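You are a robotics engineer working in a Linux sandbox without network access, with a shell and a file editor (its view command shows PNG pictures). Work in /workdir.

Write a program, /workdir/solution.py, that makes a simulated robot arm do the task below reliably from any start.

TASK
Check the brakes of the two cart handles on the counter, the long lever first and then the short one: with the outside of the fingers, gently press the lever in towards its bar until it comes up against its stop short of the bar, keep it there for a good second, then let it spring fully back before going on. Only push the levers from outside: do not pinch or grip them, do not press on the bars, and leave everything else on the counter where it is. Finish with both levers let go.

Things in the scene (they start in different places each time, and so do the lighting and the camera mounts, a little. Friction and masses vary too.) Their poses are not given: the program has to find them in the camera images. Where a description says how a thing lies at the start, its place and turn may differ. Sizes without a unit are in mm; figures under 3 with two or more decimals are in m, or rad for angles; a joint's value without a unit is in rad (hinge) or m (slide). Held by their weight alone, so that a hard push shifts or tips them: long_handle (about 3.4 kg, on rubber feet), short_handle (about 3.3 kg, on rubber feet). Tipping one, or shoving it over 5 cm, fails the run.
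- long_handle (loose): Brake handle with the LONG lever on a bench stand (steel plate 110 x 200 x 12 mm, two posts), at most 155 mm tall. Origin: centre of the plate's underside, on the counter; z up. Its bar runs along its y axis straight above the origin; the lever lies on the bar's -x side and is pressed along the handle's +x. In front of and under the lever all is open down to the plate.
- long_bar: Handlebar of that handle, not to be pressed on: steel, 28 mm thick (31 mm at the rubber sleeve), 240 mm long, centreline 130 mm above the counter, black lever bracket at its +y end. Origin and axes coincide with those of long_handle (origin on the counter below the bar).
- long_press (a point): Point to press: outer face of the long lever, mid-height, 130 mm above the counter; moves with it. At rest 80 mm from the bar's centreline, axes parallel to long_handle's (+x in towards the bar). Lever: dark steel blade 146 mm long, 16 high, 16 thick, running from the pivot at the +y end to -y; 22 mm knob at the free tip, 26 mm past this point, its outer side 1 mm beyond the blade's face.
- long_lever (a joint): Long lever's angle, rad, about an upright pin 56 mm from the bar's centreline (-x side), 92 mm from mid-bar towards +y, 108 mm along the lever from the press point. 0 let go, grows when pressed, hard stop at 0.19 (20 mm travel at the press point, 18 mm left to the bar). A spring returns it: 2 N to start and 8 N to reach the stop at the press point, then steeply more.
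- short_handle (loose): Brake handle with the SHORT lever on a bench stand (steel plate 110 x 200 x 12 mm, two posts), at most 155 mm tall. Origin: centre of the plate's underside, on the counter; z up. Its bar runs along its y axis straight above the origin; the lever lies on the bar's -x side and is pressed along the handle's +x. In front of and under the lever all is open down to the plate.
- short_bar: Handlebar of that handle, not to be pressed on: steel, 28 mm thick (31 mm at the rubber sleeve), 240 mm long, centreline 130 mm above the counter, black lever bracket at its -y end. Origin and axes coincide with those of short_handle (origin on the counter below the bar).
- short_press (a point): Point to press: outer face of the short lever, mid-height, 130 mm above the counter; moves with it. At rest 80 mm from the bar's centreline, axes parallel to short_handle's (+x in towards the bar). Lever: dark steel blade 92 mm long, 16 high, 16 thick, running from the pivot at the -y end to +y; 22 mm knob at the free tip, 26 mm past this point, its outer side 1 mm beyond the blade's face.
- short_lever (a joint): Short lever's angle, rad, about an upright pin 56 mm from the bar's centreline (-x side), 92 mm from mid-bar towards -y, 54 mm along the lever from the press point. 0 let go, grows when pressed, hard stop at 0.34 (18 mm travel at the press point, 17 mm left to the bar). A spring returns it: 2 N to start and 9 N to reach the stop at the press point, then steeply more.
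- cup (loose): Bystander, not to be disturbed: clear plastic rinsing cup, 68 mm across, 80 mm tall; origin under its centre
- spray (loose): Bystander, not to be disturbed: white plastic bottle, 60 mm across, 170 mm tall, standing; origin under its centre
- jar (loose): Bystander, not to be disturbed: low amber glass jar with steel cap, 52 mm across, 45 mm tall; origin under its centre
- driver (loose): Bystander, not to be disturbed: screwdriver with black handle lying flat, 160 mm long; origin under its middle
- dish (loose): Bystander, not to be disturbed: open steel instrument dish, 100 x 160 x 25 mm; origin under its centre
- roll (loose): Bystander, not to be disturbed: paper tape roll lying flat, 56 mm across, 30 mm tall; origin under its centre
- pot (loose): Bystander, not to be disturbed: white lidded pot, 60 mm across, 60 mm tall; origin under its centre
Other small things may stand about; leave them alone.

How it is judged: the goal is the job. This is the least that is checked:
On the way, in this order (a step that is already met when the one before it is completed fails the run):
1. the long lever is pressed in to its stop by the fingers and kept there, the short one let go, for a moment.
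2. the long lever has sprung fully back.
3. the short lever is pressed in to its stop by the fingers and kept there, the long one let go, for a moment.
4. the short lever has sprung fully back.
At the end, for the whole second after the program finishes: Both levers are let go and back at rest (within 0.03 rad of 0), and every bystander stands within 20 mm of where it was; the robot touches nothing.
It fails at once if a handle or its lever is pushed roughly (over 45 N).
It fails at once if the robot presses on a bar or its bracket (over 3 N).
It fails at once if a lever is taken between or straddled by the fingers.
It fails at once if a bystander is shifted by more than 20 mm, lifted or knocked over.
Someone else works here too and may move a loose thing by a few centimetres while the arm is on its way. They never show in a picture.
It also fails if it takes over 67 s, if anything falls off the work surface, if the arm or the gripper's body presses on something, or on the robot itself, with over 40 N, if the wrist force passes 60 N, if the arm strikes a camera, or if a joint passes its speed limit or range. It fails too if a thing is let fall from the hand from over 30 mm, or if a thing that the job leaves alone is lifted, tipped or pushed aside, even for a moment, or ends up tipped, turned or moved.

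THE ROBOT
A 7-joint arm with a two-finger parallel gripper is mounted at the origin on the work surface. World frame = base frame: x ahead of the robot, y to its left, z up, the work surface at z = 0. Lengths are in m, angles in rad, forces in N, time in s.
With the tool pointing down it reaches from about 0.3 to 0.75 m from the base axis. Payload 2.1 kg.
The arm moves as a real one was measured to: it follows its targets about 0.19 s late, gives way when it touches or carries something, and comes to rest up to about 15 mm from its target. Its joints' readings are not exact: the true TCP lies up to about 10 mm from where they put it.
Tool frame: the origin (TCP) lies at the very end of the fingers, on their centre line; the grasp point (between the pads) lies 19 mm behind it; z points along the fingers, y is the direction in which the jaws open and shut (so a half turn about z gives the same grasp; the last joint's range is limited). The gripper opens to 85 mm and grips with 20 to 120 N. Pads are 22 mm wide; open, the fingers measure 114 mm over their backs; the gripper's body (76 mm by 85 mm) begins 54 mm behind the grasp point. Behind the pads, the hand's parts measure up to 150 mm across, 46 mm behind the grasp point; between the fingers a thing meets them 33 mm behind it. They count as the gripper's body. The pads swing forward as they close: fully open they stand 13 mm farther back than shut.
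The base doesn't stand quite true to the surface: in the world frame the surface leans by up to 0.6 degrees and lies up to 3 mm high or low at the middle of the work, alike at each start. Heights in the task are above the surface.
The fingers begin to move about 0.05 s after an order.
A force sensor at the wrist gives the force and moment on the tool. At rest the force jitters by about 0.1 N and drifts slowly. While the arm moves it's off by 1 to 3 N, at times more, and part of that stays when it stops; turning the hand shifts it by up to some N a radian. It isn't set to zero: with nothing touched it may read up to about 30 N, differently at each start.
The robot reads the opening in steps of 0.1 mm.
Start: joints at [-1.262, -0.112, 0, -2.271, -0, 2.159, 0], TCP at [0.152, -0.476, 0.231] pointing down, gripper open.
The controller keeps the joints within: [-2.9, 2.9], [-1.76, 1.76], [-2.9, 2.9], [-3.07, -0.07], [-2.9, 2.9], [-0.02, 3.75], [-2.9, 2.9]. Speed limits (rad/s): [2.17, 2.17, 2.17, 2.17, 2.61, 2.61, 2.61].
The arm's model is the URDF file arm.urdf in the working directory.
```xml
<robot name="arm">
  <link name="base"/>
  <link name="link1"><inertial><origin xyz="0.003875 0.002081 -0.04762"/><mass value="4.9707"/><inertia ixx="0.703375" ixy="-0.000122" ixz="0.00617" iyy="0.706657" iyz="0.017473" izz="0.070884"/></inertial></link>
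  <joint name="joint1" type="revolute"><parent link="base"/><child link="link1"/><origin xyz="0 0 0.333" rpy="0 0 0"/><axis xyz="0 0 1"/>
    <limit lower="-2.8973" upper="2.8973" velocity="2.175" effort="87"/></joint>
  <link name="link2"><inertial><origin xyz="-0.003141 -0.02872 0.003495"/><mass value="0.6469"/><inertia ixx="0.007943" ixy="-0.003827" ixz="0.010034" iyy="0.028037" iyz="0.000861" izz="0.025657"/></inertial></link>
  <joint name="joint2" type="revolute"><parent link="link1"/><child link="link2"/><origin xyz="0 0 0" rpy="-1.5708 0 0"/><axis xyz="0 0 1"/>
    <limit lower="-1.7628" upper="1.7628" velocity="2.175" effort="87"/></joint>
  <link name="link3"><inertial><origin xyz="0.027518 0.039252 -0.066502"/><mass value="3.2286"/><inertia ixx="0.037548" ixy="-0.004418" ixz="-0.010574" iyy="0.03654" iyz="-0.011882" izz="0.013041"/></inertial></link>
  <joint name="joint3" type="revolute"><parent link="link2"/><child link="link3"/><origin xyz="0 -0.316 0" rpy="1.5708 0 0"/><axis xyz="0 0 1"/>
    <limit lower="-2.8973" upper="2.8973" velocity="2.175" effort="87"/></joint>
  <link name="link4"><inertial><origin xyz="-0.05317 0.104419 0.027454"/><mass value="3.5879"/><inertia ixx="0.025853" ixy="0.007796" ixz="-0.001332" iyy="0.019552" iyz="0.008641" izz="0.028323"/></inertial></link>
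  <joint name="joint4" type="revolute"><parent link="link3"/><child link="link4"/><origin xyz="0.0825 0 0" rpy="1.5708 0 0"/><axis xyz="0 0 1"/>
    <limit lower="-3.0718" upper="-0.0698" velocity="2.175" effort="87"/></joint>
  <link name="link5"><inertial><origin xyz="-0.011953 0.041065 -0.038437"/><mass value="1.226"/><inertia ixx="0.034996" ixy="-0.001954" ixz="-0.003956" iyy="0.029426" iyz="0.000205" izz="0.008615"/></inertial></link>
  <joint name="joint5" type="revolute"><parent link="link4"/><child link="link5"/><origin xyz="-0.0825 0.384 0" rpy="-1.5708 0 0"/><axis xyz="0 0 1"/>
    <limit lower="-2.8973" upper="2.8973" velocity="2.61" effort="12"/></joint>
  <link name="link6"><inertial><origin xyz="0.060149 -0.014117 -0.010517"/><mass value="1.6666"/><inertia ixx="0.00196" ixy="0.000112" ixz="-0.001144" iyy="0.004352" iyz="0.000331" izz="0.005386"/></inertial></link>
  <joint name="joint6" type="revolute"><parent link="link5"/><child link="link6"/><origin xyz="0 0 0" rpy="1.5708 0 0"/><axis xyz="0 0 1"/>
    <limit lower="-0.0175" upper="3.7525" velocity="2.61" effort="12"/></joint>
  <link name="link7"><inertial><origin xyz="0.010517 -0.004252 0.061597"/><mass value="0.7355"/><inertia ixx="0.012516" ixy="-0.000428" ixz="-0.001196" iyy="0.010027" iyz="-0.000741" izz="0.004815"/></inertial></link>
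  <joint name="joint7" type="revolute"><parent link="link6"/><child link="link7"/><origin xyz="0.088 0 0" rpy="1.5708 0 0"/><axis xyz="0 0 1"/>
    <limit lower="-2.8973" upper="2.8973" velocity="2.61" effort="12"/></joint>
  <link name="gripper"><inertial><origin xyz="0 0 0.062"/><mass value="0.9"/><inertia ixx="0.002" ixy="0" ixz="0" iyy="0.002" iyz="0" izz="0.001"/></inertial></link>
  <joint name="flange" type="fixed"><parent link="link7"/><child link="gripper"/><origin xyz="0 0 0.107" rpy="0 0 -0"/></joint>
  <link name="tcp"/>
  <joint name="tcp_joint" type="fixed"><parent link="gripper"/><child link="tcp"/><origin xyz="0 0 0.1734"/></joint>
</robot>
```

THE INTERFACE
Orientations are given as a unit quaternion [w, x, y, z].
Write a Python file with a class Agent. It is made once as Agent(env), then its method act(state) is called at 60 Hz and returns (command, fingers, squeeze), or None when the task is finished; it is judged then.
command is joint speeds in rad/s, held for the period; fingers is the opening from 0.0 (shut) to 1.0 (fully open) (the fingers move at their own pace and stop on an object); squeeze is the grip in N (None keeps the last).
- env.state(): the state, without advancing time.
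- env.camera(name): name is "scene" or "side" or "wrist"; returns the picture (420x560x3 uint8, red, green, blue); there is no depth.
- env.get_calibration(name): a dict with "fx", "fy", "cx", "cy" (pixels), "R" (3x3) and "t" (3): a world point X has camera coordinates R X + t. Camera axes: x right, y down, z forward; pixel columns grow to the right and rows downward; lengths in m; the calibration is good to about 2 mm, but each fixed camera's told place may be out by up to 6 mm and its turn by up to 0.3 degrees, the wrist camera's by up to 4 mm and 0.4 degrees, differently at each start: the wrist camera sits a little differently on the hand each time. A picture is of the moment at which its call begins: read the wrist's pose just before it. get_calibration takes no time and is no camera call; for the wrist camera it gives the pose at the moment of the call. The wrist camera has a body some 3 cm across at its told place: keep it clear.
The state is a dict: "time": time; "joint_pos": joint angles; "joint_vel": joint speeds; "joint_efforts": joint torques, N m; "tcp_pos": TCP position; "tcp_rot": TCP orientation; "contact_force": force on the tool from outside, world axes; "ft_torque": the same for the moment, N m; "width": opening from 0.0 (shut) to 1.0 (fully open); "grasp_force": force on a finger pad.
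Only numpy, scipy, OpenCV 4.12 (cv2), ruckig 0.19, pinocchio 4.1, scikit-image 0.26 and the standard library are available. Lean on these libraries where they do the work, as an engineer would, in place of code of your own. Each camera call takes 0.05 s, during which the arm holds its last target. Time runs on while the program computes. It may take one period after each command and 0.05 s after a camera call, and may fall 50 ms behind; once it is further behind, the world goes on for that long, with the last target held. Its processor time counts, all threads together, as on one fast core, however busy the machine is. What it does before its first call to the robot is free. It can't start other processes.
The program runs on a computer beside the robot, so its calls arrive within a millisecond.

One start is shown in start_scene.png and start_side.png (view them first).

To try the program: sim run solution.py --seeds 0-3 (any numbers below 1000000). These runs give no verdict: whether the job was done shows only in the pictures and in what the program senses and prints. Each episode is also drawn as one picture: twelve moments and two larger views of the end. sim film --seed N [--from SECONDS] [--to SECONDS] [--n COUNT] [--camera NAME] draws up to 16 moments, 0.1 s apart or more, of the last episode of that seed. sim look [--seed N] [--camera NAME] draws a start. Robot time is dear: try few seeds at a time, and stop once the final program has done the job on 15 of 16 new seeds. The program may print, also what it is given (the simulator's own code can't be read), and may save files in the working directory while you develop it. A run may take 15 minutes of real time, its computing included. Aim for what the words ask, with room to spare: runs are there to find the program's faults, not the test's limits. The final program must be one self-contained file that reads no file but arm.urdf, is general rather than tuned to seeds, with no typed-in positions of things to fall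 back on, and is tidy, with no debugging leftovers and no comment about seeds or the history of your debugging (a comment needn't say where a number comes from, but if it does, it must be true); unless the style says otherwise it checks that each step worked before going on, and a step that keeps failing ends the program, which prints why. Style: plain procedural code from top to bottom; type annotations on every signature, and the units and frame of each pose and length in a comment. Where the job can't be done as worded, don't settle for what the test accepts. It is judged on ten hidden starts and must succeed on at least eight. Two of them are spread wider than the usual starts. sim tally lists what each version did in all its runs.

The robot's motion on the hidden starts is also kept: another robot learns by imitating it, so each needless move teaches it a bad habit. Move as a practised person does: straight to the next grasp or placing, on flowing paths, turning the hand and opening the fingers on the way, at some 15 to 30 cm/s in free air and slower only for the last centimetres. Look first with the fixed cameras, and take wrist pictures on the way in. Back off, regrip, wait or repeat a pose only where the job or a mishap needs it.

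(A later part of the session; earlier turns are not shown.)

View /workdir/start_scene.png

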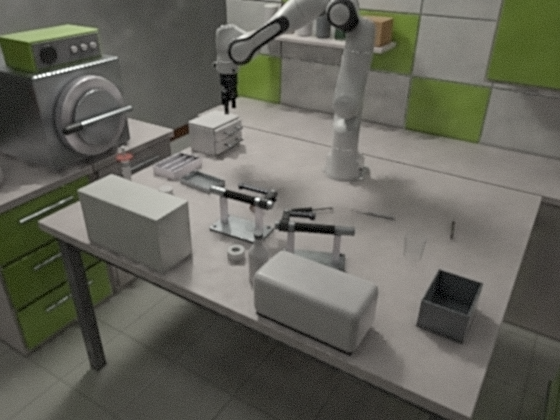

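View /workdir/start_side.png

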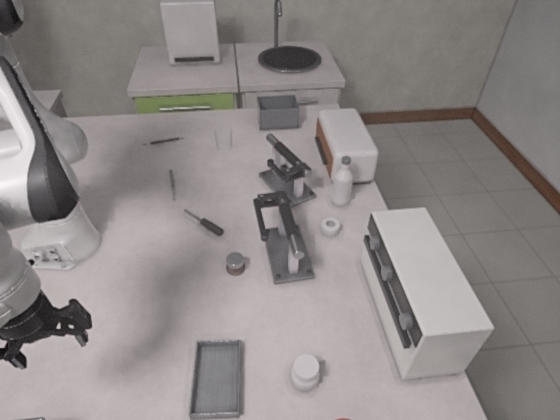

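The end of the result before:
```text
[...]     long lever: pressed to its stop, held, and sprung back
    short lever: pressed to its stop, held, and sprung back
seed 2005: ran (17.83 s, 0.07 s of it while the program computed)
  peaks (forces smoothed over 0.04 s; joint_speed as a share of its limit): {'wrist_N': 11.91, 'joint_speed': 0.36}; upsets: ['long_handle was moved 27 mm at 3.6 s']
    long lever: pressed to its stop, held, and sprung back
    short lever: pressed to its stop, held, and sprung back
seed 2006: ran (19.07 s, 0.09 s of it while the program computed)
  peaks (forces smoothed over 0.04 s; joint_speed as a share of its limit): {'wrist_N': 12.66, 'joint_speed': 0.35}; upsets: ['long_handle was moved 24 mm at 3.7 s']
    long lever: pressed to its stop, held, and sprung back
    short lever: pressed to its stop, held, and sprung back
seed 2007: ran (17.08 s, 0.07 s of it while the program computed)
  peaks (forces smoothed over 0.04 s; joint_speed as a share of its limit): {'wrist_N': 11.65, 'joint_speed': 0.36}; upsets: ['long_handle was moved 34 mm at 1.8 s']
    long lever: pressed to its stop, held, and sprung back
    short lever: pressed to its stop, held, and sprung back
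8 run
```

```bash
cd /workdir; sim run solution.py --seeds 2008-2015 | tee final2.log | grep -v -e printed -e drawn; sim film --seed 2007 --from 1.2 --to 7.5 --n 16 --camera wrist; sim tally | tail -20
```

```text
seed 2008: ran (17.03 s, 0.08 s of it while the program computed)
  peaks (forces smoothed over 0.04 s; joint_speed as a share of its limit): {'wrist_N': 12.72, 'joint_speed': 0.39}
    long lever: pressed to its stop, held, and sprung back
    short lever: pressed to its stop, held, and sprung back
seed 2009: ran (18.07 s, 0.07 s of it while the program computed)
  peaks (forces smoothed over 0.04 s; joint_speed as a share of its limit): {'wrist_N': 12.47, 'joint_speed': 0.35}; upsets: ['long_handle was moved 31 mm at 3.1 s']
    long lever: pressed to its stop, held, and sprung back
    short lever: pressed to its stop, held, and sprung back
seed 2010: ran (18.37 s, 0.07 s of it while the program computed)
  peaks (forces smoothed over 0.04 s; joint_speed as a share of its limit): {'wrist_N': 11.88, 'joint_speed': 0.35}
    long lever: pressed to its stop, held, and sprung back
    short lever: pressed to its stop, held, and sprung back
seed 2011: ran (17.06 s, 0.07 s of it while the program computed)
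  peaks (forces smoothed over 0.04 s; joint_speed as a share of its limit): {'wrist_N': 11.37, 'joint_speed': 0.37}; upsets: ['long_handle was moved 30 mm at 2.6 s']
    long lever: pressed to its stop, held, and sprung back
    short lever: pressed to its stop, held, and sprung back
seed 2012: ran (18.37 s, 0.07 s of it while the program computed)
  peaks (forces smoothed over 0.04 s; joint_speed as a share of its limit): {'wrist_N': 12.3, 'joint_speed': 0.42}
    long lever: pressed to its stop, held, and sprung back
    short lever: pressed to its stop, held, and sprung back
seed 2013: ran (17.24 s, 0.07 s of it while the program computed)
  peaks (forces smoothed over 0.04 s; joint_speed as a share of its limit): {'wrist_N': 12.38, 'joint_speed': 0.32}; upsets: ['long_handle was moved 24 mm at 2.0 s']
    long lever: pressed to its stop, held, and sprung back
    short lever: pressed to its stop, held, and sprung back
seed 2014: ran (17.67 s, 0.05 s of it while the program computed)
  peaks (forces smoothed over 0.04 s; joint_speed as a share of its limit): {'wrist_N': 12.07, 'joint_speed': 0.33}; upsets: ['long_handle was moved 28 mm at 3.4 s']
    long lever: pressed to its stop, held, and sprung back
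    short lever: pressed to its stop, held, and sprung back
seed 2015: ran (18.62 s, 0.09 s of it while the program computed)
  peaks (forces smoothed over 0.04 s; joint_speed as a share of its limit): {'wrist_N': 12.07, 'joint_speed': 0.29}; upsets: ['long_handle was moved 31 mm at 2.4 s']
    long lever: pressed to its stop, held, and sprung back
    short lever: pressed to its stop, held, and sprung back
8 run
picture: /workdir/pics/part_0_2007.png
version 1, dump.py: 24 runs, on seeds 0-23; peak wrist force 0 N, highest fall 0 mm, largest shift of a thing to be left alone 0 mm
version 2, explore.py: 1 runs, on seeds 1; peak wrist force 13 N, highest fall 0 mm, largest shift of a thing to be left alone 0 mm
version 3, dev.py: 1 runs, on seeds 10; peak wrist force 13 N, highest fall 0 mm, largest shift of a thing to be left alone 0 mm
version 4, dev.py: 4 runs, on seeds 0,2,9,14; peak wrist force 13 N, highest fall 0 mm, largest shift of a thing to be left alone 0 mm
version 5, dev.py: 2 runs, on seeds 2,9; peak wrist force 13 N, highest fall 0 mm, largest shift of a thing to be left alone 0 mm
version 6, dev.py: 8 runs, on seeds 100-107; peak wrist force 13 N, highest fall 0 mm, largest shift of a thing to be left alone 0 mm
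version 7, dev.py: 1 runs, on seeds 4; peak wrist force 11 N, highest fall 0 mm, largest shift of a thing to be left alone 0 mm
version 8, solution.py as it stands: 16 runs, on seeds 2000-2015; peak wrist force 13 N, highest fall 0 mm, largest shift of a thing to be left alone 0 mm
```

```bash
cd /workdir; for s in $(seq 2000 2015); do sim film --seed $s --from 5.4 --to 15.0 --n 16 --camera wrist | sed 's/picture: //'; done > films.txt; python -c "
import cv2
print(cv2.imread(open('films.txt').readline().strip()).shape)"; ls pics | grep 2015
```

View /workdir/pics/part_0_2007.png

```text
(900, 1200, 3)
film_57_2015.png
part_16_2015.png
```

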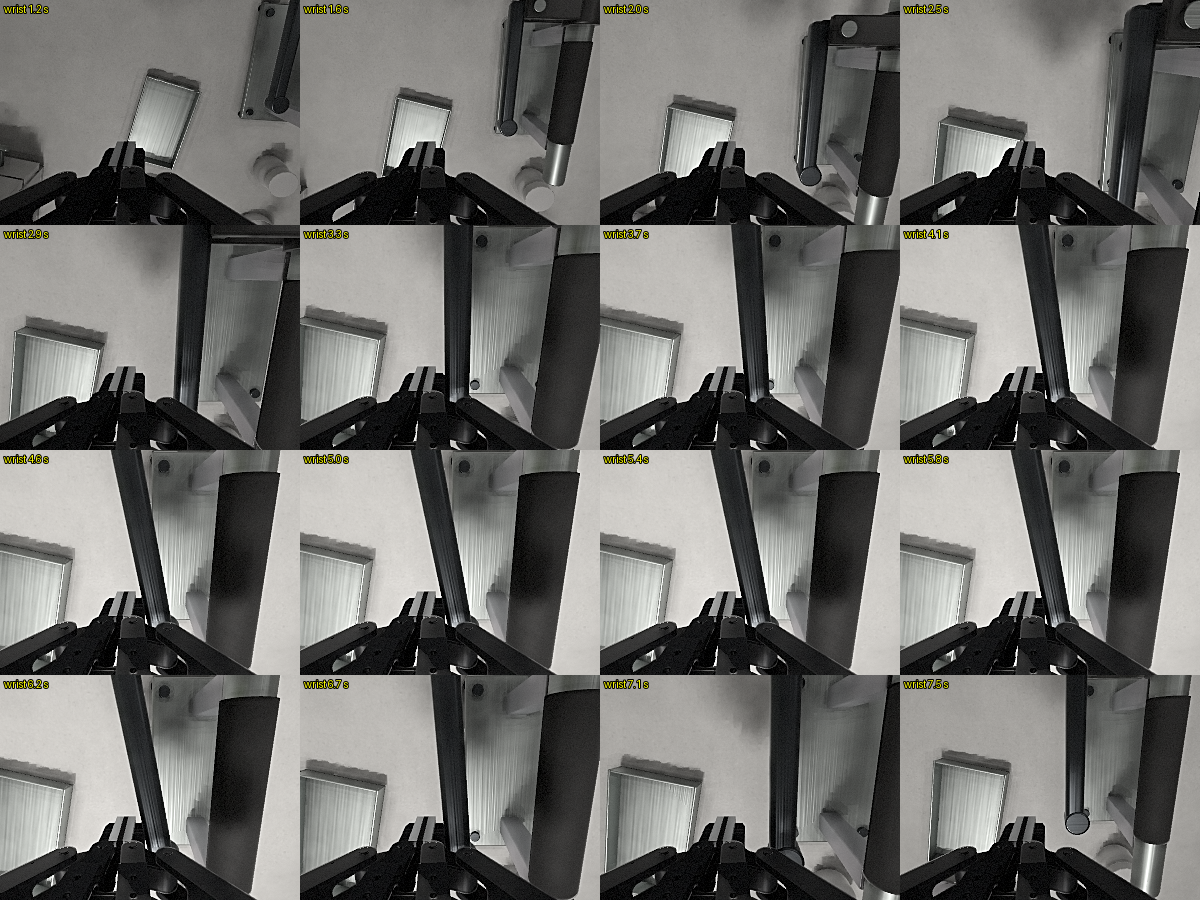

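```bash
cd /workdir; python - <<'E'
import cv2,numpy as np
T=[]
for f in open('films.txt').read().split():
    I=cv2.imread(f); F=[I[r*225:(r+1)*225,c*300:(c+1)*300] for r in range(4) for c in range(4)]
    G=[cv2.GaussianBlur(x[20:].mean(2),(0,0),2) for x in F]; d=[np.abs(a-b).mean() for a,b in zip(G,G[1:])]
    T+=[F[int(np.argmin(d[:6]))][:,70:],F[9+int(np.argmin(d[9:]))][:,70:]]
cv2.imwrite('m.png',np.vstack([np.hstack(T[i:i+8]) for i in range(0,32,8)]))
E
```

View /workdir/m.png

View /workdir/pics/film_57_2015.png

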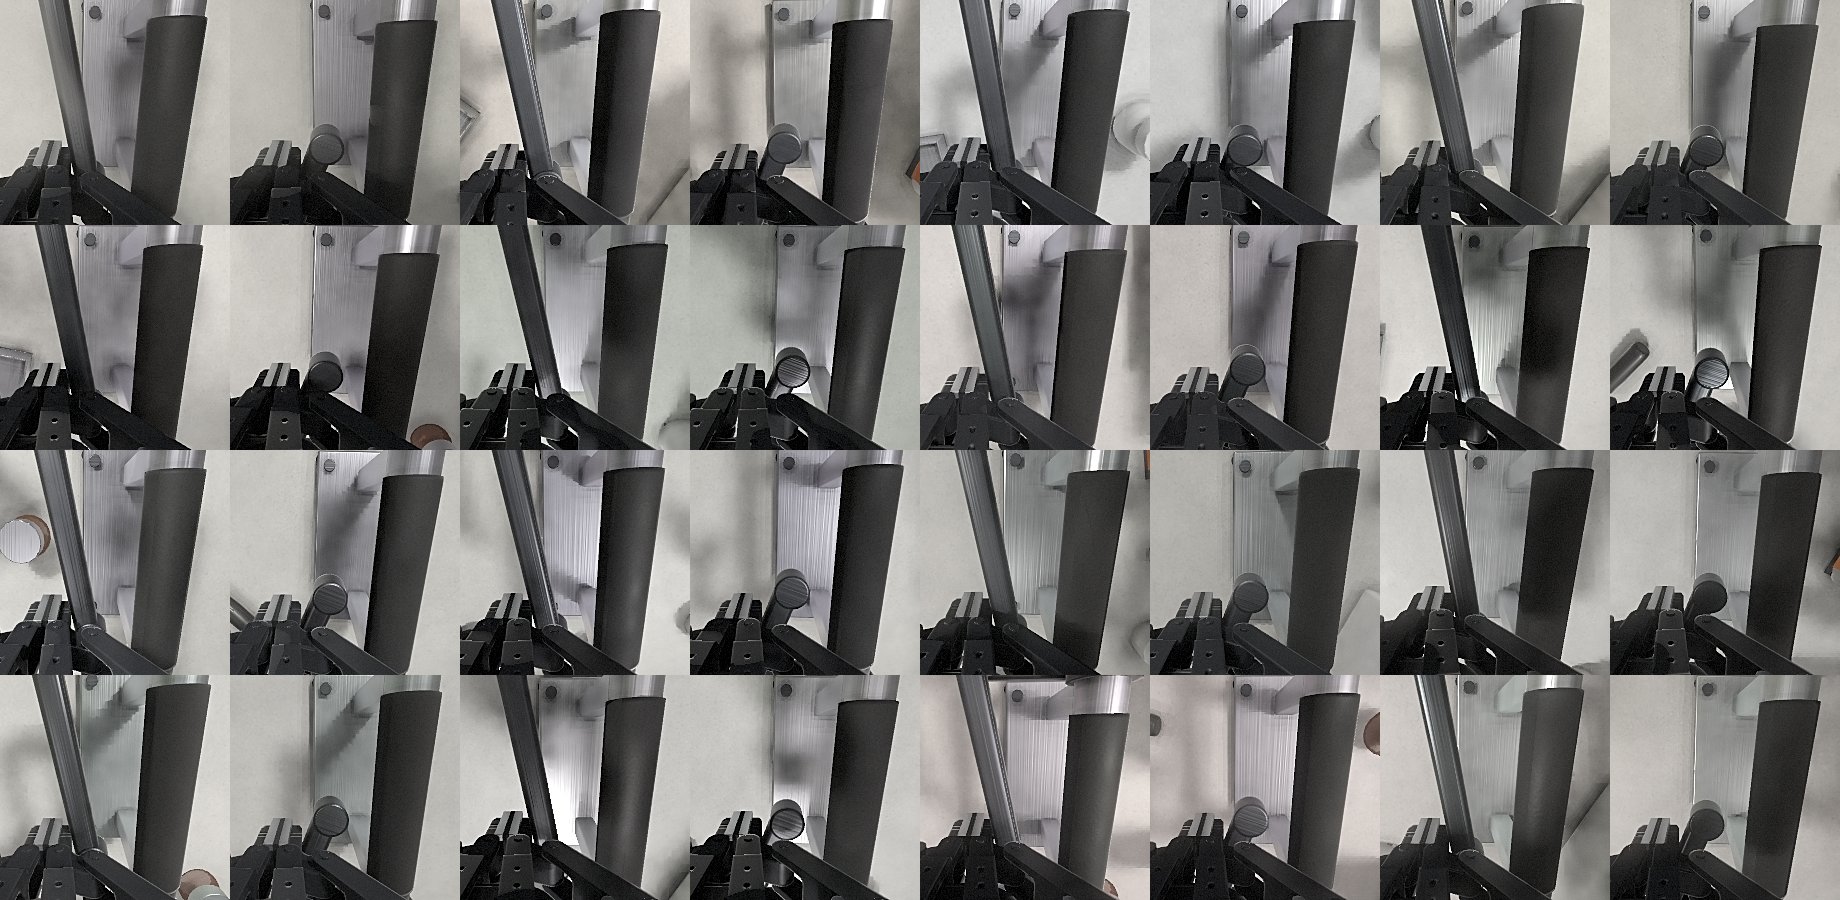

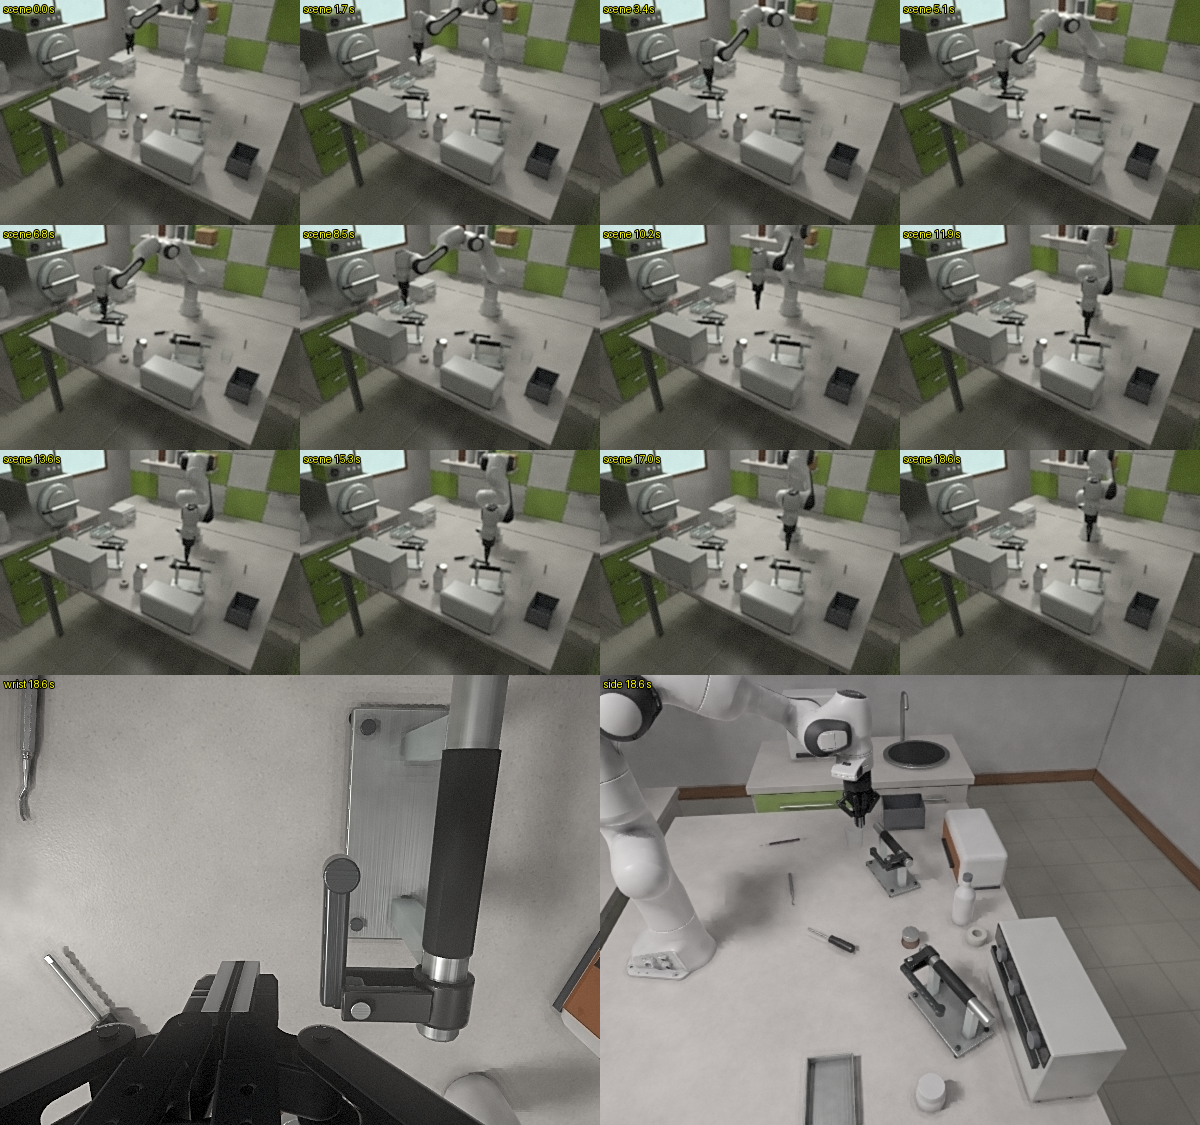

